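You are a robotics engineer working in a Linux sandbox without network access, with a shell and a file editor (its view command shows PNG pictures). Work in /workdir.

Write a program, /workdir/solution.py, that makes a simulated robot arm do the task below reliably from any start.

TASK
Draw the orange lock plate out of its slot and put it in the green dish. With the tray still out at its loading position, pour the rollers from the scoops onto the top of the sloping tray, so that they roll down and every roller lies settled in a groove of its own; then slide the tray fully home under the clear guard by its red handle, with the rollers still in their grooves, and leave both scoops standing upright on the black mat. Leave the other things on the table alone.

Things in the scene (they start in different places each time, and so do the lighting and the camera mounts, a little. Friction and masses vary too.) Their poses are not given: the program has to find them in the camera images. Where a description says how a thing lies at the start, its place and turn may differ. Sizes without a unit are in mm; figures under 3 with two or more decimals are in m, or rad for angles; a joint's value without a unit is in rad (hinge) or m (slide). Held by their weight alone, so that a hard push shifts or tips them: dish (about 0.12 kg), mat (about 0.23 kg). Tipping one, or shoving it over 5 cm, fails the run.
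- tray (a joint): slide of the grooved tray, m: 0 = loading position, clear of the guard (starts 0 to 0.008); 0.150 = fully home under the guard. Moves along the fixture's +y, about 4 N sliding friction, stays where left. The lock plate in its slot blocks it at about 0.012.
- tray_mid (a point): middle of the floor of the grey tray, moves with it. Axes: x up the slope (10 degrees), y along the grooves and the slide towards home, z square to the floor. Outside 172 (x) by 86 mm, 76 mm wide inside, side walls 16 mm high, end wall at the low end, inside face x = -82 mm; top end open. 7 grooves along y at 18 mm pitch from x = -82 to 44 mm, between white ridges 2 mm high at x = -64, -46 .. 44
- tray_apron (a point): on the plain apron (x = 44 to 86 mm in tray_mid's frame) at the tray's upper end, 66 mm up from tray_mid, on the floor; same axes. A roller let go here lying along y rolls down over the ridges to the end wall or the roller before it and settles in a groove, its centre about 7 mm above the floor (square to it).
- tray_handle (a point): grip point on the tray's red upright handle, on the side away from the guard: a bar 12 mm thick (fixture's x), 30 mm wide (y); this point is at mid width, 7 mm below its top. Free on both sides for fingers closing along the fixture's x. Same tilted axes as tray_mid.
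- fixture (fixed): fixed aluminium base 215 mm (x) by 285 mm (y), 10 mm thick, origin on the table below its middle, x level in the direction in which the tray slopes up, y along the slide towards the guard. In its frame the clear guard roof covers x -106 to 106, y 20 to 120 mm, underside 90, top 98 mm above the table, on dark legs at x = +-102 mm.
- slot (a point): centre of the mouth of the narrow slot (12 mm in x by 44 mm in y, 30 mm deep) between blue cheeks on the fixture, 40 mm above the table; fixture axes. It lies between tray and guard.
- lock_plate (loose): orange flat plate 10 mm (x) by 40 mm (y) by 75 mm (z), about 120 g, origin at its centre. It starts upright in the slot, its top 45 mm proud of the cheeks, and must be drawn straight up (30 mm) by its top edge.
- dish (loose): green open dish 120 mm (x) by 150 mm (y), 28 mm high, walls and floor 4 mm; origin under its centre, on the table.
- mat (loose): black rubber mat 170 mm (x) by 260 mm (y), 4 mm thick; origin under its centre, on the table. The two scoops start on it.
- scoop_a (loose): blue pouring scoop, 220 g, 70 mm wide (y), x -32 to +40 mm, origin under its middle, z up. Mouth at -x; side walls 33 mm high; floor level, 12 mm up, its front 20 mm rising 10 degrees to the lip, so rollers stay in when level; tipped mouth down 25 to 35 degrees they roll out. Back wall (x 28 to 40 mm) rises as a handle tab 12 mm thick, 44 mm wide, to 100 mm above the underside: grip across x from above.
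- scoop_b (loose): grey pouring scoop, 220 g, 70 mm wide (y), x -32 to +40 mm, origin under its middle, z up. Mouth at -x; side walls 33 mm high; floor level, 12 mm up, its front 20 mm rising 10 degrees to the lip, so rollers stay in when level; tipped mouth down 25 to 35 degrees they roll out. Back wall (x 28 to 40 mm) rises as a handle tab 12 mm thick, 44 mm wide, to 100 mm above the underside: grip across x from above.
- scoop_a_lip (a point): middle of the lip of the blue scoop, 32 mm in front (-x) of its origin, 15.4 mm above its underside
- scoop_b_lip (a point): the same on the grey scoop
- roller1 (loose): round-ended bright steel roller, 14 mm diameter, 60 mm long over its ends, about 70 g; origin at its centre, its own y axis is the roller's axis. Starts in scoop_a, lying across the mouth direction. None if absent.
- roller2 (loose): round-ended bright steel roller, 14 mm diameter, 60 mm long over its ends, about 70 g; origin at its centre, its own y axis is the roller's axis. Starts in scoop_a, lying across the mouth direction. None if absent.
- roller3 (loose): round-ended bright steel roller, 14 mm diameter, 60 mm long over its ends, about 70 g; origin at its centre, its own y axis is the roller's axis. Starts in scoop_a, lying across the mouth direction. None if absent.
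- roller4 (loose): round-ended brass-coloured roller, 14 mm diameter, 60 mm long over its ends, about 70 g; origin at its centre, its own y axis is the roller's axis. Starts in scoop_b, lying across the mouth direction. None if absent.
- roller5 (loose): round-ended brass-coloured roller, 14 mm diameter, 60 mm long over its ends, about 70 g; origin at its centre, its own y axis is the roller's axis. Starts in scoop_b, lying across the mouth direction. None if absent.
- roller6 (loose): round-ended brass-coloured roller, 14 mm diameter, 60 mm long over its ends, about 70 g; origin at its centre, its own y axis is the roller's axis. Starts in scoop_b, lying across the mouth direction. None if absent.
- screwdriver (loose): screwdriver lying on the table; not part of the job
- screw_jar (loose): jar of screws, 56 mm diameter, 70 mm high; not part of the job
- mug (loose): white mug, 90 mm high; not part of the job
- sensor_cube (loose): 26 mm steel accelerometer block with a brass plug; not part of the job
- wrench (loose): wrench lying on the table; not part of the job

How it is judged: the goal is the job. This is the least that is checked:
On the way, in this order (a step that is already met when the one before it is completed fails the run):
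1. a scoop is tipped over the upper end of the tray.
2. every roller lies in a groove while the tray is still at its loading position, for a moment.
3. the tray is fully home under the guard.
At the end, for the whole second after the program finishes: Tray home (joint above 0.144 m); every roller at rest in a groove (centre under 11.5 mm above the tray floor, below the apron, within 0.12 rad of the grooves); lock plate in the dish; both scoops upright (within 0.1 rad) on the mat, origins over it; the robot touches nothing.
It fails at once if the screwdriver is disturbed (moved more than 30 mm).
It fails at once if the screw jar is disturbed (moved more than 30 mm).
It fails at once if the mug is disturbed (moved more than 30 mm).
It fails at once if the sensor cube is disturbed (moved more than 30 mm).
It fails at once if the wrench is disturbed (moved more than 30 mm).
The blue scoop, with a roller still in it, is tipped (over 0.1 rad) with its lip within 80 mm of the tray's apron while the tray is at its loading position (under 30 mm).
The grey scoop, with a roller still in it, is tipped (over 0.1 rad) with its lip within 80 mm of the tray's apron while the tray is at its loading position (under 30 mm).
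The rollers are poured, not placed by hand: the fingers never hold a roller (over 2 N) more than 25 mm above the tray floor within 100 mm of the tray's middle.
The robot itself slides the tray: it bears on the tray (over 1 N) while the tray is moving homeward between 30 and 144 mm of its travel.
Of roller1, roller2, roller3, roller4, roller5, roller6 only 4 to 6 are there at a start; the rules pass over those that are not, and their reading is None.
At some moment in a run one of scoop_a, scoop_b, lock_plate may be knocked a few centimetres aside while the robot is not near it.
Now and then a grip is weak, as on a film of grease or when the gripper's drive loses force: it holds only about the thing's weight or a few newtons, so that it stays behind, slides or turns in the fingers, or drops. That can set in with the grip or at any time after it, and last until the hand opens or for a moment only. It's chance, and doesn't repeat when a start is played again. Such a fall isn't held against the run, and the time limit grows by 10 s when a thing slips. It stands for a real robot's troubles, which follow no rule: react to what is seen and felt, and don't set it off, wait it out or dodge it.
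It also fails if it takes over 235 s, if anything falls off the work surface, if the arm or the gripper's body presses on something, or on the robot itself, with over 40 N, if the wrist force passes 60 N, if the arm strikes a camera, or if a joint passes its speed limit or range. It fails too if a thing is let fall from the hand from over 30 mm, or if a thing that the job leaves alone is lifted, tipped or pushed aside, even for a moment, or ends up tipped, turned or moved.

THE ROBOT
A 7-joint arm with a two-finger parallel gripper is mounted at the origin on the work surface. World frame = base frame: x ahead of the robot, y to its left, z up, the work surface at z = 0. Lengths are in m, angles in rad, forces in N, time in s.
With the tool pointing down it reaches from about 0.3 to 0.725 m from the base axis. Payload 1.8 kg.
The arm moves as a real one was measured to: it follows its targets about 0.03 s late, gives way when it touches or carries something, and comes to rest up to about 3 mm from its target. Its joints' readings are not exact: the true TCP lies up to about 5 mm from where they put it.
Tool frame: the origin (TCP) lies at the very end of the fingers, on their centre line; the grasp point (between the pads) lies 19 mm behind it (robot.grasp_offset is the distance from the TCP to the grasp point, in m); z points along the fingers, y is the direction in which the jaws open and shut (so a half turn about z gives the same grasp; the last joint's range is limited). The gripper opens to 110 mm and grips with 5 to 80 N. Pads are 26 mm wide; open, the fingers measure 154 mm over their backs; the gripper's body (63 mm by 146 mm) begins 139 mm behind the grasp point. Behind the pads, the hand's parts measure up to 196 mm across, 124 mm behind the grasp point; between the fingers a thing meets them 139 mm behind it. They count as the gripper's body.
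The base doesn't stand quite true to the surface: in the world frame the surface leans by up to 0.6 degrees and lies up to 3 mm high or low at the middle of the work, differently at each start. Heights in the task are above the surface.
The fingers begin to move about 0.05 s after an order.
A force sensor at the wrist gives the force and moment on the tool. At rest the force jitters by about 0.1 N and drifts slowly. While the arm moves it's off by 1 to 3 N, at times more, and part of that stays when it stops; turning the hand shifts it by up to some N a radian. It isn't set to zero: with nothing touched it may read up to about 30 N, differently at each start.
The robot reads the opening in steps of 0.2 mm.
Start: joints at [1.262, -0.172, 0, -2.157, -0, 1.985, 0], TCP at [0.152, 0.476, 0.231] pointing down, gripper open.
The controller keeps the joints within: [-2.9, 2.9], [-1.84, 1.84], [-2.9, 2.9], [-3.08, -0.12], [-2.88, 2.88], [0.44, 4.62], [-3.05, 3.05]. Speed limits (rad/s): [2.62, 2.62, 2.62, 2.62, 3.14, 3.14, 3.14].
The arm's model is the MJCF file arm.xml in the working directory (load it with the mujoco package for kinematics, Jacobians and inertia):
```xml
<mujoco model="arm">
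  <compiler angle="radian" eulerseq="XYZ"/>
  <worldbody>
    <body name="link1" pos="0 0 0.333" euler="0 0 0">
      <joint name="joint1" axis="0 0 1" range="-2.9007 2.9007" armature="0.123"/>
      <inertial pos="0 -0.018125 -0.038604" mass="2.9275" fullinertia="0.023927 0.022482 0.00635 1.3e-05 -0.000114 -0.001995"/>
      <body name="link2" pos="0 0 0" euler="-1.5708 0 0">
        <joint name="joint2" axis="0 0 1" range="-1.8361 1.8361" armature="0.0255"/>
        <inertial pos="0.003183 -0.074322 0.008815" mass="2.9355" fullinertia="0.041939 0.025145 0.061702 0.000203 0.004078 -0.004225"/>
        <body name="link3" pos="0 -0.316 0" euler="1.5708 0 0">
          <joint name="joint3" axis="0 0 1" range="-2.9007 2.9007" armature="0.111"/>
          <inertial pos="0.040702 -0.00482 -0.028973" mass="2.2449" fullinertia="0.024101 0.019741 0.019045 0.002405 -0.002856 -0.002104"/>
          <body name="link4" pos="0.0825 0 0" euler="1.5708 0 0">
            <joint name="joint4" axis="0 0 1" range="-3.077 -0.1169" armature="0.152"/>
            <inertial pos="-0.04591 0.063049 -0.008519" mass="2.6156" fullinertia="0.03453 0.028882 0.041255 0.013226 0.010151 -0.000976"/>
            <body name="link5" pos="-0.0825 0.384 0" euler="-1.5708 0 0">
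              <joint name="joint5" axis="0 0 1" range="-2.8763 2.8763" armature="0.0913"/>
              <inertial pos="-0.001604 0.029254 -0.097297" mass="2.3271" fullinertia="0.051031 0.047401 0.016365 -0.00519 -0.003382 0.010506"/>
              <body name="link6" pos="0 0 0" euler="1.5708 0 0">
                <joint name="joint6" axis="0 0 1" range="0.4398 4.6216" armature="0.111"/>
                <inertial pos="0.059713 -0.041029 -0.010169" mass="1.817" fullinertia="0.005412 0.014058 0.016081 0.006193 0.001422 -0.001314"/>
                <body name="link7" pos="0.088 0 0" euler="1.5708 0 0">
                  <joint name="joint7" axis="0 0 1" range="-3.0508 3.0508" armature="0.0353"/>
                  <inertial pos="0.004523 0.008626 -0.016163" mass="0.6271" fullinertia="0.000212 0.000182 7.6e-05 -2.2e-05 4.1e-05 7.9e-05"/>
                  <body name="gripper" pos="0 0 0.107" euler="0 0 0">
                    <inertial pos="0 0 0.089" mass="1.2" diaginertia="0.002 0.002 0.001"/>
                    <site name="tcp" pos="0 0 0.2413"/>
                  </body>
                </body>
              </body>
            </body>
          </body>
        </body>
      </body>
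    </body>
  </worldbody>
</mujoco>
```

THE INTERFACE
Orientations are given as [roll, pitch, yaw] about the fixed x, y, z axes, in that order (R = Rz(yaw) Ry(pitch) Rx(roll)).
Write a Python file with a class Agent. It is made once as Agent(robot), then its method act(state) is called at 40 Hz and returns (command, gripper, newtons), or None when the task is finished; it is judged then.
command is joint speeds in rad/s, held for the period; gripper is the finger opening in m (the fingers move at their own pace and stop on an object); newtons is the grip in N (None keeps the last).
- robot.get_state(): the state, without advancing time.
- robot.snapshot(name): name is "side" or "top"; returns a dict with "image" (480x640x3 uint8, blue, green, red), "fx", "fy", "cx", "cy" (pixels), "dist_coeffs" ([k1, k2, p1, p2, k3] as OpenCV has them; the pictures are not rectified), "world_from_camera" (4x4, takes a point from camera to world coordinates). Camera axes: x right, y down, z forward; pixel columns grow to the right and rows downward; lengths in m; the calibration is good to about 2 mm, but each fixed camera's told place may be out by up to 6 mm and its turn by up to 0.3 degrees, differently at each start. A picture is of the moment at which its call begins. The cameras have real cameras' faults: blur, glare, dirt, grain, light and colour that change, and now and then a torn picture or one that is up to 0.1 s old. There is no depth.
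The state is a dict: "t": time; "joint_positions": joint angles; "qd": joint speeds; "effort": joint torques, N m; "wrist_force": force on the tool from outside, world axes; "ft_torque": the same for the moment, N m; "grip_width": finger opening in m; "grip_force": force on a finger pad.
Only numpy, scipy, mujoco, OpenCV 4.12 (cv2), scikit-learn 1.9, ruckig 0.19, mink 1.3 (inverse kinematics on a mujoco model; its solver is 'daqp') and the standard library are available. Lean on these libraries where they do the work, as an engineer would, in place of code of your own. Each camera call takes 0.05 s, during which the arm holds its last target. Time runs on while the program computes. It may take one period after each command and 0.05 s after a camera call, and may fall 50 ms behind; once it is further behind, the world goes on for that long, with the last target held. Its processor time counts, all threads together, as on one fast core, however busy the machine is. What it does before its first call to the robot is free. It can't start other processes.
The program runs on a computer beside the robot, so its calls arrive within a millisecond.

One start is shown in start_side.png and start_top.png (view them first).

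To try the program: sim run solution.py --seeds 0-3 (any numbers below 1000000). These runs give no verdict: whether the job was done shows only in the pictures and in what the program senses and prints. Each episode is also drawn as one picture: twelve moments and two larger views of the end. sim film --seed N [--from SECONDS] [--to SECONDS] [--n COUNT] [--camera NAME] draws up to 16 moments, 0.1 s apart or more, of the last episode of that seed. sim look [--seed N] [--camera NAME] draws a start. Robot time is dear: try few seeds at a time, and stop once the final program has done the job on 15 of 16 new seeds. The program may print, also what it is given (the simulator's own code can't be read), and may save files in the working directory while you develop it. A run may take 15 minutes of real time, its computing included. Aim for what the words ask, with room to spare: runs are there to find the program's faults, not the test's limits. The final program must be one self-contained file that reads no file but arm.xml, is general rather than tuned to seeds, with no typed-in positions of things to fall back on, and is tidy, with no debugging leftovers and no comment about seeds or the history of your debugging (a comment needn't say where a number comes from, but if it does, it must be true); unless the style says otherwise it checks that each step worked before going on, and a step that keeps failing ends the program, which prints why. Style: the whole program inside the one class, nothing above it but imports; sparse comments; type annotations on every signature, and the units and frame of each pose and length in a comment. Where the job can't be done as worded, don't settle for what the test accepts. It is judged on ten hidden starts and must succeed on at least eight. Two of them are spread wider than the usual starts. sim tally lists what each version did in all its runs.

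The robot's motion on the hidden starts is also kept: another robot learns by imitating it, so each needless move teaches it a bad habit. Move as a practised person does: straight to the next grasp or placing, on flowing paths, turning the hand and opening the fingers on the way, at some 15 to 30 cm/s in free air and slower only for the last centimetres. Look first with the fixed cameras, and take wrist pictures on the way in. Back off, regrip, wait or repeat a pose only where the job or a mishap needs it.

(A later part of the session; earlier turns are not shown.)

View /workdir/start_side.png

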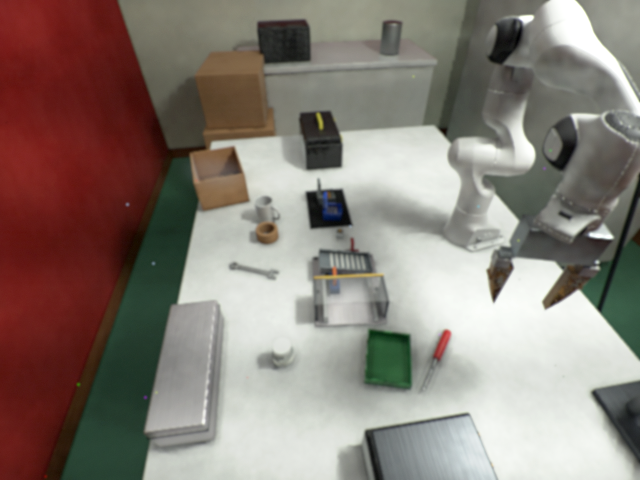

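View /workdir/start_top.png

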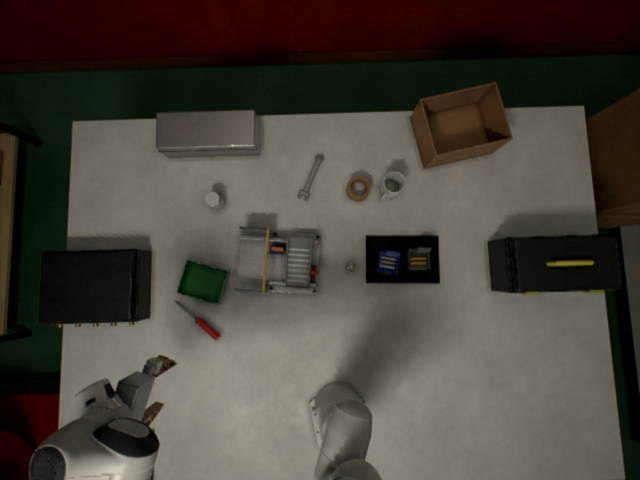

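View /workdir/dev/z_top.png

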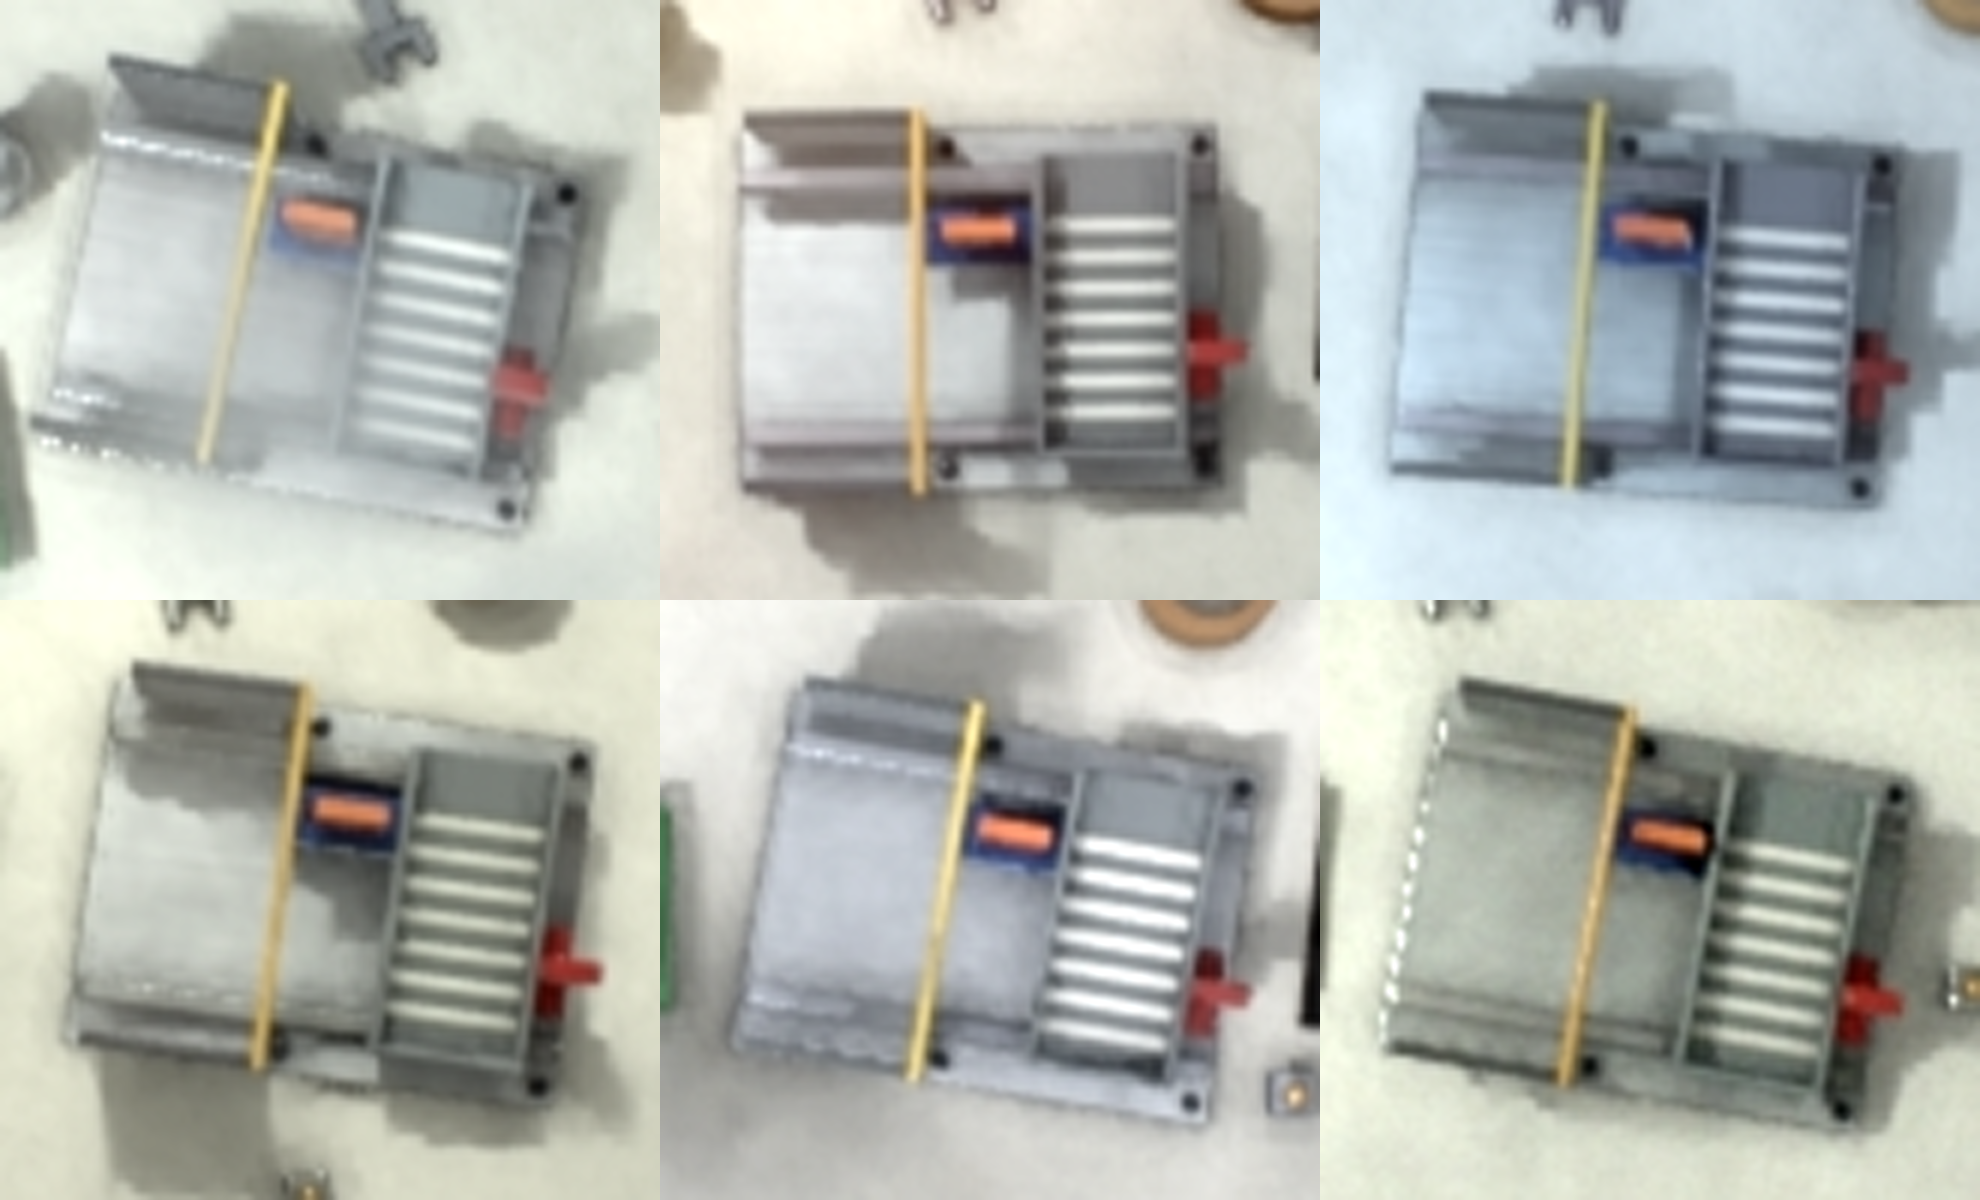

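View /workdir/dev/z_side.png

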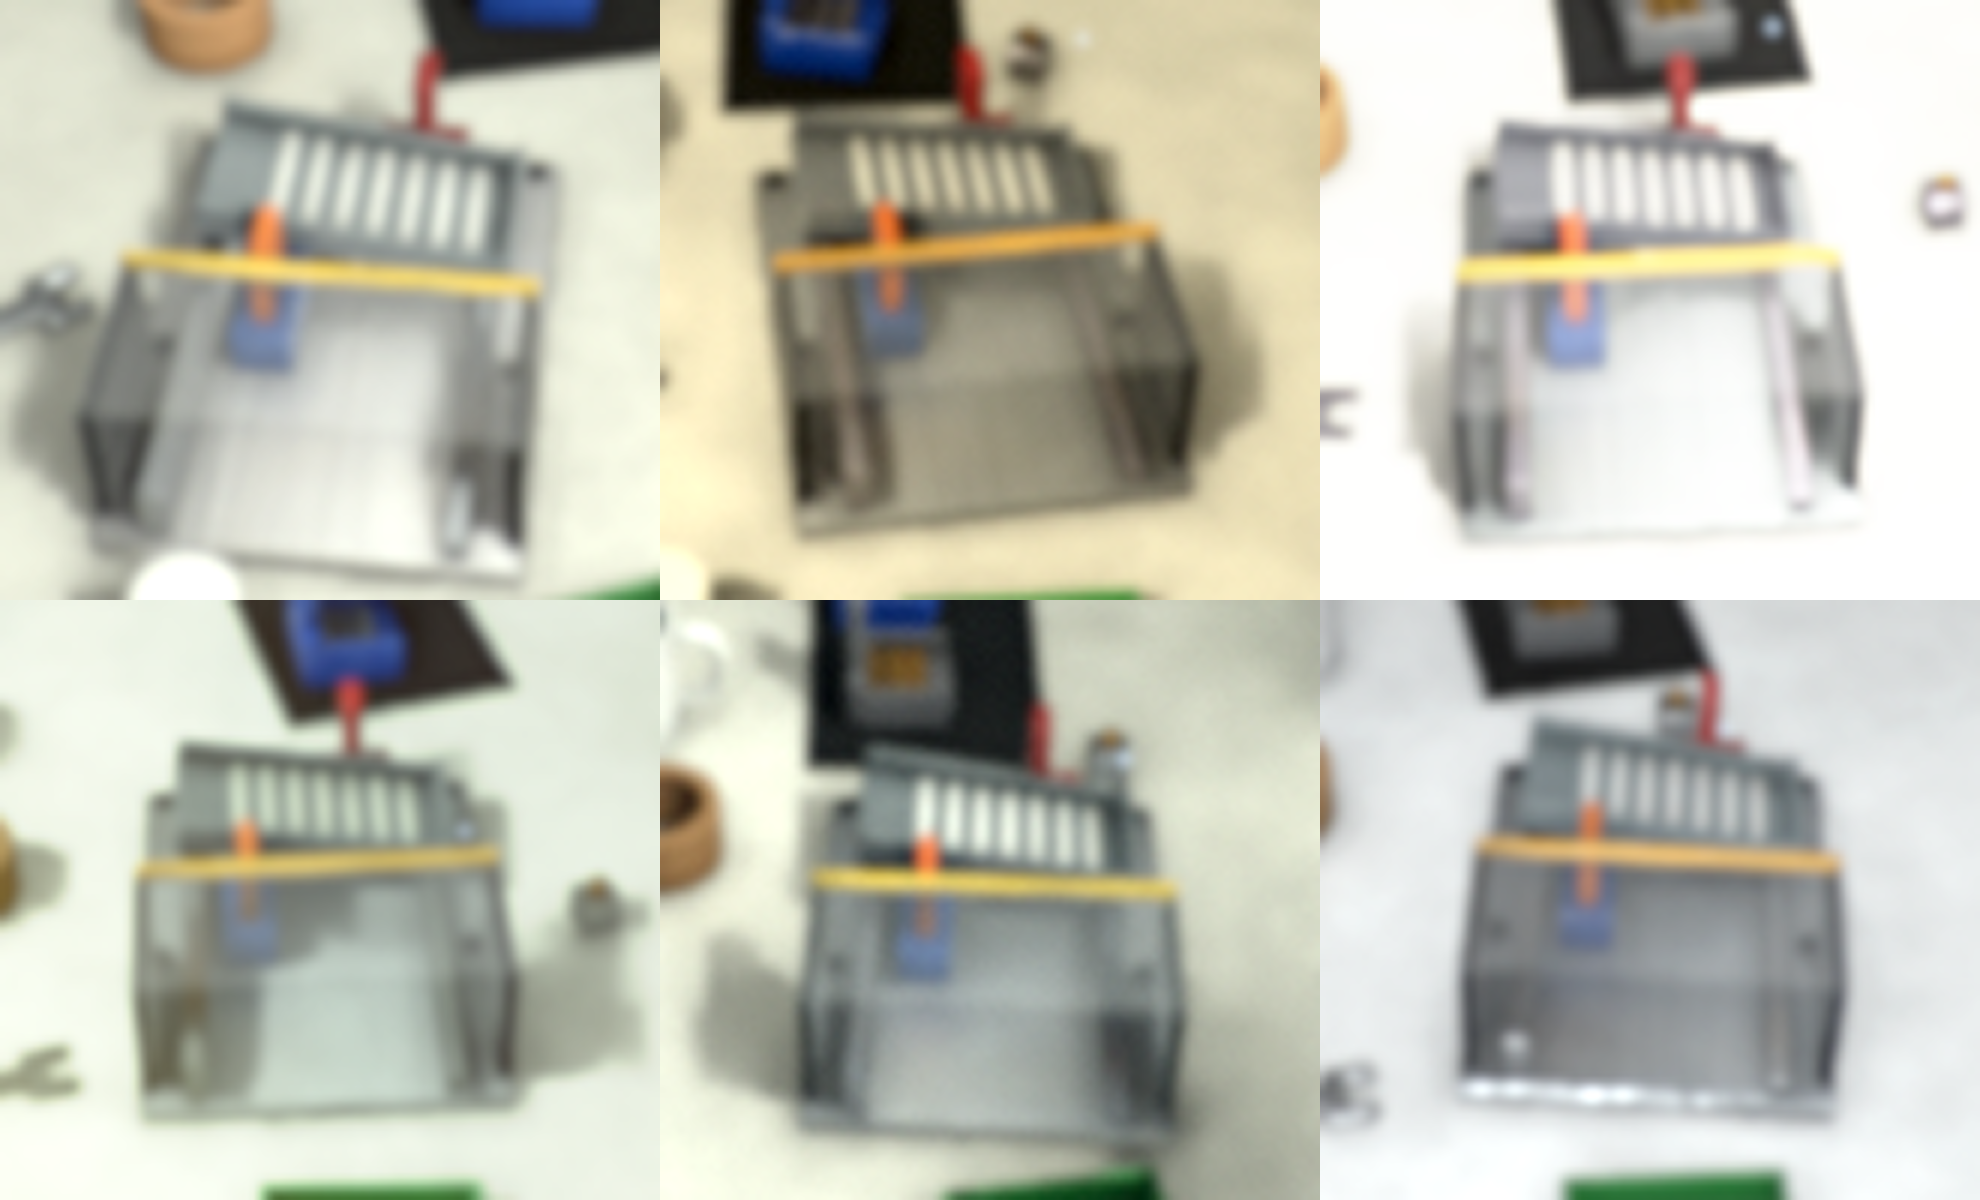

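```bash
cd /workdir/dev; cat > geo.py <<'E'
import pickle,cv2,numpy as np
from scipy.spatial.transform import Rotation as Rot
from scipy.optimize import least_squares
cv2.setNumThreads(1)
def load(i):
    d=pickle.load(open(f's{i}.pkl','rb')); o={}
    for c in d:
        o[c]=dict(d[c][0]); o[c]['image']=np.median([s['image'] for s in d[c]],0).astype(np.float32)
    return o
def proj(v,P):
    T=v['world_from_camera']; p=(P-T[:3,3])@T[:3,:3]; xy=p[...,:2]/p[...,2:]
    xy=xy*(1+v['dist_coeffs'][0]*(xy**2).sum(-1,keepdims=True))
    return xy*[v['fx'],v['fy']]+[v['cx'],v['cy']]
def unproj(v,uv,z):
    T=v['world_from_camera']; xy=(np.array(uv,float)-[v['cx'],v['cy']])/[v['fx'],v['fy']]
    xy=xy/(1+v['dist_coeffs'][0]*(xy**2).sum()); d=T[:3,:3]@np.r_[xy,1]
    return T[:3,3]+d*(z-T[2,3])/d[2]
def tf(x=0,y=0,z=0,yaw=0,pitch=0):
    T=np.eye(4); T[:3,:3]=Rot.from_euler('yz',[pitch,yaw]).as_matrix(); T[:3,3]=x,y,z; return T
CORN=np.array([[i,j,k] for i in (0,1) for j in (0,1) for k in (0,1)])
FACES=np.array([[0,1,3,2],[4,6,7,5],[0,4,5,1],[2,3,7,6],[0,2,6,4],[1,5,7,3]])
def box(T,lab,x0,x1,y0,y1,z0,z1):
    P=np.where(CORN,[x1,y1,z1],[x0,y0,z0])*1e-3
    return lab,P@T[:3,:3].T+T[:3,3]
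SS=6
def labels(v,boxes,roi):
    u0,v0,w,h=roi; L=np.zeros((h*SS,w*SS),np.uint8)
    uv=proj(v,np.array([b[1] for b in boxes])); uv=((uv-[u0,v0]+.5)*SS-.5)
    Q=uv[:,FACES]; a=Q[:,:,2]-Q[:,:,0]; b=Q[:,:,3]-Q[:,:,1]; front=(a[...,0]*b[...,1]-a[...,1]*b[...,0])<0
    Q=np.round(Q*16).astype(np.int32)
    for i,f in zip(*np.nonzero(front)):
        cv2.fillConvexPoly(L,Q[i,f],int(boxes[i][0]*6+f+1),cv2.LINE_8,4)
    return L
def cover(L,sig):
    h,w=L.shape[0]//SS,L.shape[1]//SS
    ids=np.unique(L); lut=np.zeros(256,int); lut[ids]=np.arange(len(ids))
    pix=(np.arange(h*SS)//SS)[:,None]*w+(np.arange(w*SS)//SS)[None]
    C=np.bincount((pix*len(ids)+lut[L]).ravel(),minlength=h*w*len(ids)).reshape(h,w,-1).astype(np.float32)/SS**2
    return ids,cv2.GaussianBlur(C,(0,0),sig).reshape(h,w,-1)
def paint(L,lut,sig):
    I=cv2.LUT(cv2.merge([L,L,L]),lut.reshape(256,1,3).astype(np.float32))
    return cv2.GaussianBlur(cv2.resize(I,None,fx=1/SS,fy=1/SS,interpolation=cv2.INTER_AREA),(0,0),sig)
G0=dict(tz=42,rw=8,rl=36,hx=-25,hy=-60,hz=60,hw=15,ht=6,fx=25,fy=-62,fz=4,sx=43,sy=-5,cx=16,cy=28,yy0=17,yy1=23,yz0=90,yz1=99,bx=95,by=130,by2=20,tx=0,wt=5,tb=6)
def fixture(p,g):
    F=tf(p[0],p[1],p[2],p[3]); T=F@tf(g['tx']*1e-3,-.08+p[4],g['tz']*1e-3,0,-np.radians(10)); B=[]
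    B.append(box(F,0,-107.5,107.5,-142.5,142.5,0,10))
    for sx in (-1,1):
        for y in (-g['by'],g['by2']): B.append(box(F,1,sx*g['bx']-4.5,sx*g['bx']+4.5,y-4.5,y+4.5,10,12))
    B.append(box(T,2,g['hx']-g['fx'],g['hx']+g['fx'],g['fy'],-43,g['fz']-6,g['fz']))
    B.append(box(T,3,g['hx']-g['ht'],g['hx']+g['ht'],g['hy']-g['hw'],g['hy']+g['hw'],g['fz'],g['hz']))
    B.append(box(T,4,-86,86,-43,43,-g['tb'],0))
    for k in range(7): B.append(box(T,5,-64+18*k-g['rw']/2,-64+18*k+g['rw']/2,-g['rl'],g['rl'],0.9,1))
    B.append(box(T,6,-86,86,-43,-38,0,16)); B.append(box(T,6,-86,-82,-38,38,0,16)); B.append(box(T,7,-86,86,38,43,-g['tb'],16))
    B.append(box(F,8,g['sx']-g['cx'],g['sx']+g['cx'],g['sy']-g['cy'],g['sy']+g['cy'],10,40))
    B.append(box(F,9,g['sx']-5,g['sx']+5,g['sy']-20,g['sy']+20,40,85))
    for sx in (-1,1): B.append(box(F,10,sx*102-4,sx*102+4,20,120,10,90))
    B.append(box(F,11,-106,106,g['yy0'],g['yy1'],g['yz0'],g['yz1']))
    return B
def roi_of(v,B,m=4):
    uv=proj(v,np.concatenate([b[1] for b in B])); a=np.floor(uv.min(0)-m).astype(int); b=np.ceil(uv.max(0)+m).astype(int)
    return (*a,*(b-a))
def linearise(v,fn,x,steps,sig,roi=None):
    B=fn(x); roi=roi or roi_of(v,B); u0,v0,w,h=roi; I=v['image'][v0:v0+h,u0:u0+w]; I=I/np.percentile(I,90)
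    L=labels(v,B,roi); ids,C=cover(L,sig); A=C.reshape(h*w,-1); Y=I.reshape(-1,3); W=np.ones(h*w)
    for _ in range(3):
        col=np.linalg.solve((A.T*W)@A+.05*np.eye(len(ids)),(A.T*W)@Y+.05*Y.mean(0)); r=Y-A@col
        W=1/(1+(r**2).mean(1)/.07**2)
    lut=np.tile(Y.mean(0),(256,1)); lut[ids]=col; J=[]
    for k,s in enumerate(steps):
        d=np.zeros(len(x)); d[k]=s
        J.append(((paint(labels(v,fn(x+d),roi),lut,sig)-paint(labels(v,fn(x-d),roi),lut,sig))/(2*s)).reshape(-1,3))
    J=np.stack(J,-1); Jf=J.reshape(h*w,-1)
    Jf=Jf-A@np.linalg.solve((A.T*W)@A+.05*np.eye(len(ids)),(A.T*W)@Jf)
    J=Jf.reshape(-1,len(x)); Wf=np.repeat(W,3)
    return (J.T*Wf)@J,(J.T*Wf)@r.ravel(),np.log1p((r**2).mean(1)/.07**2).mean(),np.hstack([I,(A@col).reshape(h,w,3)])
E
cat > fitg.py <<'E'
from geo import *
from multiprocessing import Pool
# hand-read seeds for the measurement: yellow strip ends in zoom pictures
ct={0:(287,205),3:(320,240),5:(305,240),7:(345,250),10:(325,235),2:(325,250)}
cs={0:(292,285),3:(335,270),5:(330,272),7:(328,238),10:(328,250),2:(338,255)}
yt=[((282,85),(204,462)),((917,110),(919,494)),((1599,102),(1569,488)),((305,687),(258,1068)),((977,700),(914,1080)),((1631,706),(1563,1085))]
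ys=[((124,260),(538,288)),((775,265),(1158,230)),((1458,272),(1840,255)),((138,872),(498,855)),((813,877),(1176,891)),((1480,845),(1840,863))]
S=[]
for k,i in enumerate(ct):
    d=load(i); P=[]
    for c,cc,yy in (('top',ct,yt),('side',cs,ys)):
        e=[unproj(d[c],(np.array(q)-[660*(k%3),600*(k//3)]+.5)/6-.5+np.array(cc[i])-[55,50],.097) for q in yy[k]]
        yaw=np.arctan2(*(e[0]-e[1])[1::-1]); m=(e[0]+e[1])/2-.02*np.array([-np.sin(yaw),np.cos(yaw),0])
        P.append(np.array([m[0],m[1],0,yaw,.004])); print(i,c,P[-1].round(4),np.linalg.norm(e[0]-e[1]).round(4))
    S+=[(d['top'],P[0],.75),(d['side'],P[1],1.2)]
names=list(G0); g=np.array([G0[n] for n in names],float); ps=[s[1] for s in S]
def one(a):
    k,p,g,full=a
    if full: return linearise(S[k][0],lambda x:fixture(x[:5],dict(zip(names,x[5:]))),np.r_[p,g],[.001,.001,.002,.008,.001]+[1.]*len(g),S[k][2])
    return linearise(S[k][0],lambda x:fixture(x,dict(zip(names,g))),p,[.001,.001,.002,.008,.001],S[k][2])
with Pool(4) as pool:
  for it in range(22):
    R=pool.map(one,[(k,ps[k],g,True) for k in range(len(S))])
    n=5*len(S); H=np.zeros((n+len(g),)*2); b=np.zeros(n+len(g))
    for k,(h,bb,c,im) in enumerate(R):
        ix=np.r_[5*k:5*k+5,n:n+len(g)]; H[np.ix_(ix,ix)]+=h; b[ix]+=bb
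        H[5*k+2,5*k+2]+=.1/.004**2; b[5*k+2]-=.1/.004**2*ps[k][2]
        H[5*k+4,5*k+4]+=.02/.003**2; b[5*k+4]-=.02/.003**2*(ps[k][4]-.004)
        if k%2:
            w=.3/.001**2; i,j=5*k+4,5*k-1; H[i,i]+=w;H[j,j]+=w;H[i,j]-=w;H[j,i]-=w; e=ps[k][4]-ps[k-1][4]; b[i]-=w*e;b[j]+=w*e
    H[n:,n:]+=np.eye(len(g))*.02
    d=np.linalg.solve(H,b)*1.3; g+=np.clip(d[n:],-3,3); ps=[p+d[5*k:5*k+5] for k,p in enumerate(ps)]
    if it%3==0: print(np.mean([r[2] for r in R]).round(4),dict(zip(names,g.round(1).tolist())))
print(np.round(ps,4))
pickle.dump((ps,dict(zip(names,g))),open('fit.pkl','wb'))
o=[cv2.resize(cv2.copyMakeBorder(r[3],0,120,0,240,0)[:105,:215],None,fx=4.5,fy=4.5,interpolation=cv2.INTER_CUBIC) for r in R[:8]]
cv2.imwrite('fit.png',np.clip(np.vstack([np.hstack(o[2*i:2*i+2]) for i in range(4)])*220,0,255).astype(np.uint8))
E
time OMP_NUM_THREADS=1 python fitg.py
```

View /workdir/dev/fit.png

```text
0 top [ 0.6677  0.1796  0.     -0.1958  0.004 ] 0.2124
0 side [ 0.6608  0.1825  0.     -0.183   0.004 ] 0.208
3 top [0.5179 0.0897 0.     0.032  0.004 ] 0.2115
3 side [0.5184 0.0974 0.     0.0187 0.004 ] 0.2098
5 top [ 0.5309  0.1136  0.     -0.0862  0.004 ] 0.2109
5 side [ 0.5325  0.118   0.     -0.0873  0.004 ] 0.2052
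7 top [ 0.5132 -0.0083  0.     -0.097   0.004 ] 0.2082
7 side [ 0.517  -0.004   0.     -0.1014  0.004 ] 0.2078
10 top [ 0.5362  0.0302  0.     -0.139   0.004 ] 0.2134
10 side [ 0.5351  0.0396  0.     -0.1365  0.004 ] 0.2096
2 top [ 0.5083  0.0391  0.     -0.161   0.004 ] 0.2118
2 side [ 0.5111  0.0513  0.     -0.1673  0.004 ] 0.2053
multiprocessing.pool.RemoteTraceback: 
"""
Traceback (most recent call last):
  File "/workdir/dev/fitg.py", line 19, in one
    if full: return linearise(S[k][0],lambda x:fixture(x[:5],dict(zip(names,x[5:]))),np.r_[p,g],[.001,.001,.002,.008,.001]+[1.]*len(g),S[k][2])
                    ~~~~~~~~~^^^^^^^^^^^^^^^^^^^^^^^^^^^^^^^^^^^^^^^^^^^^^^^^^^^^^^^^^^^^^^^^^^^^^^^^^^^^^^^^^^^^^^^^^^^^^^^^^^^^^^^^^^^^^^^^^^
  File "/workdir/dev/geo.py", line 64, in linearise
    L=labels(v,B,roi); ids,C=cover(L,sig); A=C.reshape(h*w,-1); Y=I.reshape(-1,3); W=np.ones(h*w)
  File "/workdir/dev/geo.py", line 32, in labels
    cv2.fillConvexPoly(L,Q[i,f],int(boxes[i][0]*6+f+1),cv2.LINE_8,4)
    ~~~~~~~~~~~~~~~~~~^^^^^^^^^^^^^^^^^^^^^^^^^^^^^^^^^^^^^^^^^^^^^^
cv2.error: OpenCV(4.12.0) /io/opencv/modules/imgproc/src/drawing.cpp:2404: error: (-215:Assertion failed) points.checkVector(2, CV_32S) >= 0 in function 'fillConvexPoly'

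"""

The above exception was the direct cause of the following exception:

Traceback (most recent call last):
  File "/workdir/dev/fitg.py", line 23, in <module>
    R=pool.map(one,[(k,ps[k],g,True) for k in range(len(S))])
cv2.error: OpenCV(4.12.0) /io/opencv/modules/imgproc/src/drawing.cpp:2404: error: (-215:Assertion failed) points.checkVector(2, CV_32S) >= 0 in function 'fillConvexPoly'


real	0m3.673s
user	0m1.285s
sys	0m1.427s
```

```text
The path /workdir/dev/fit.png does not exist. Please provide a valid path.
```

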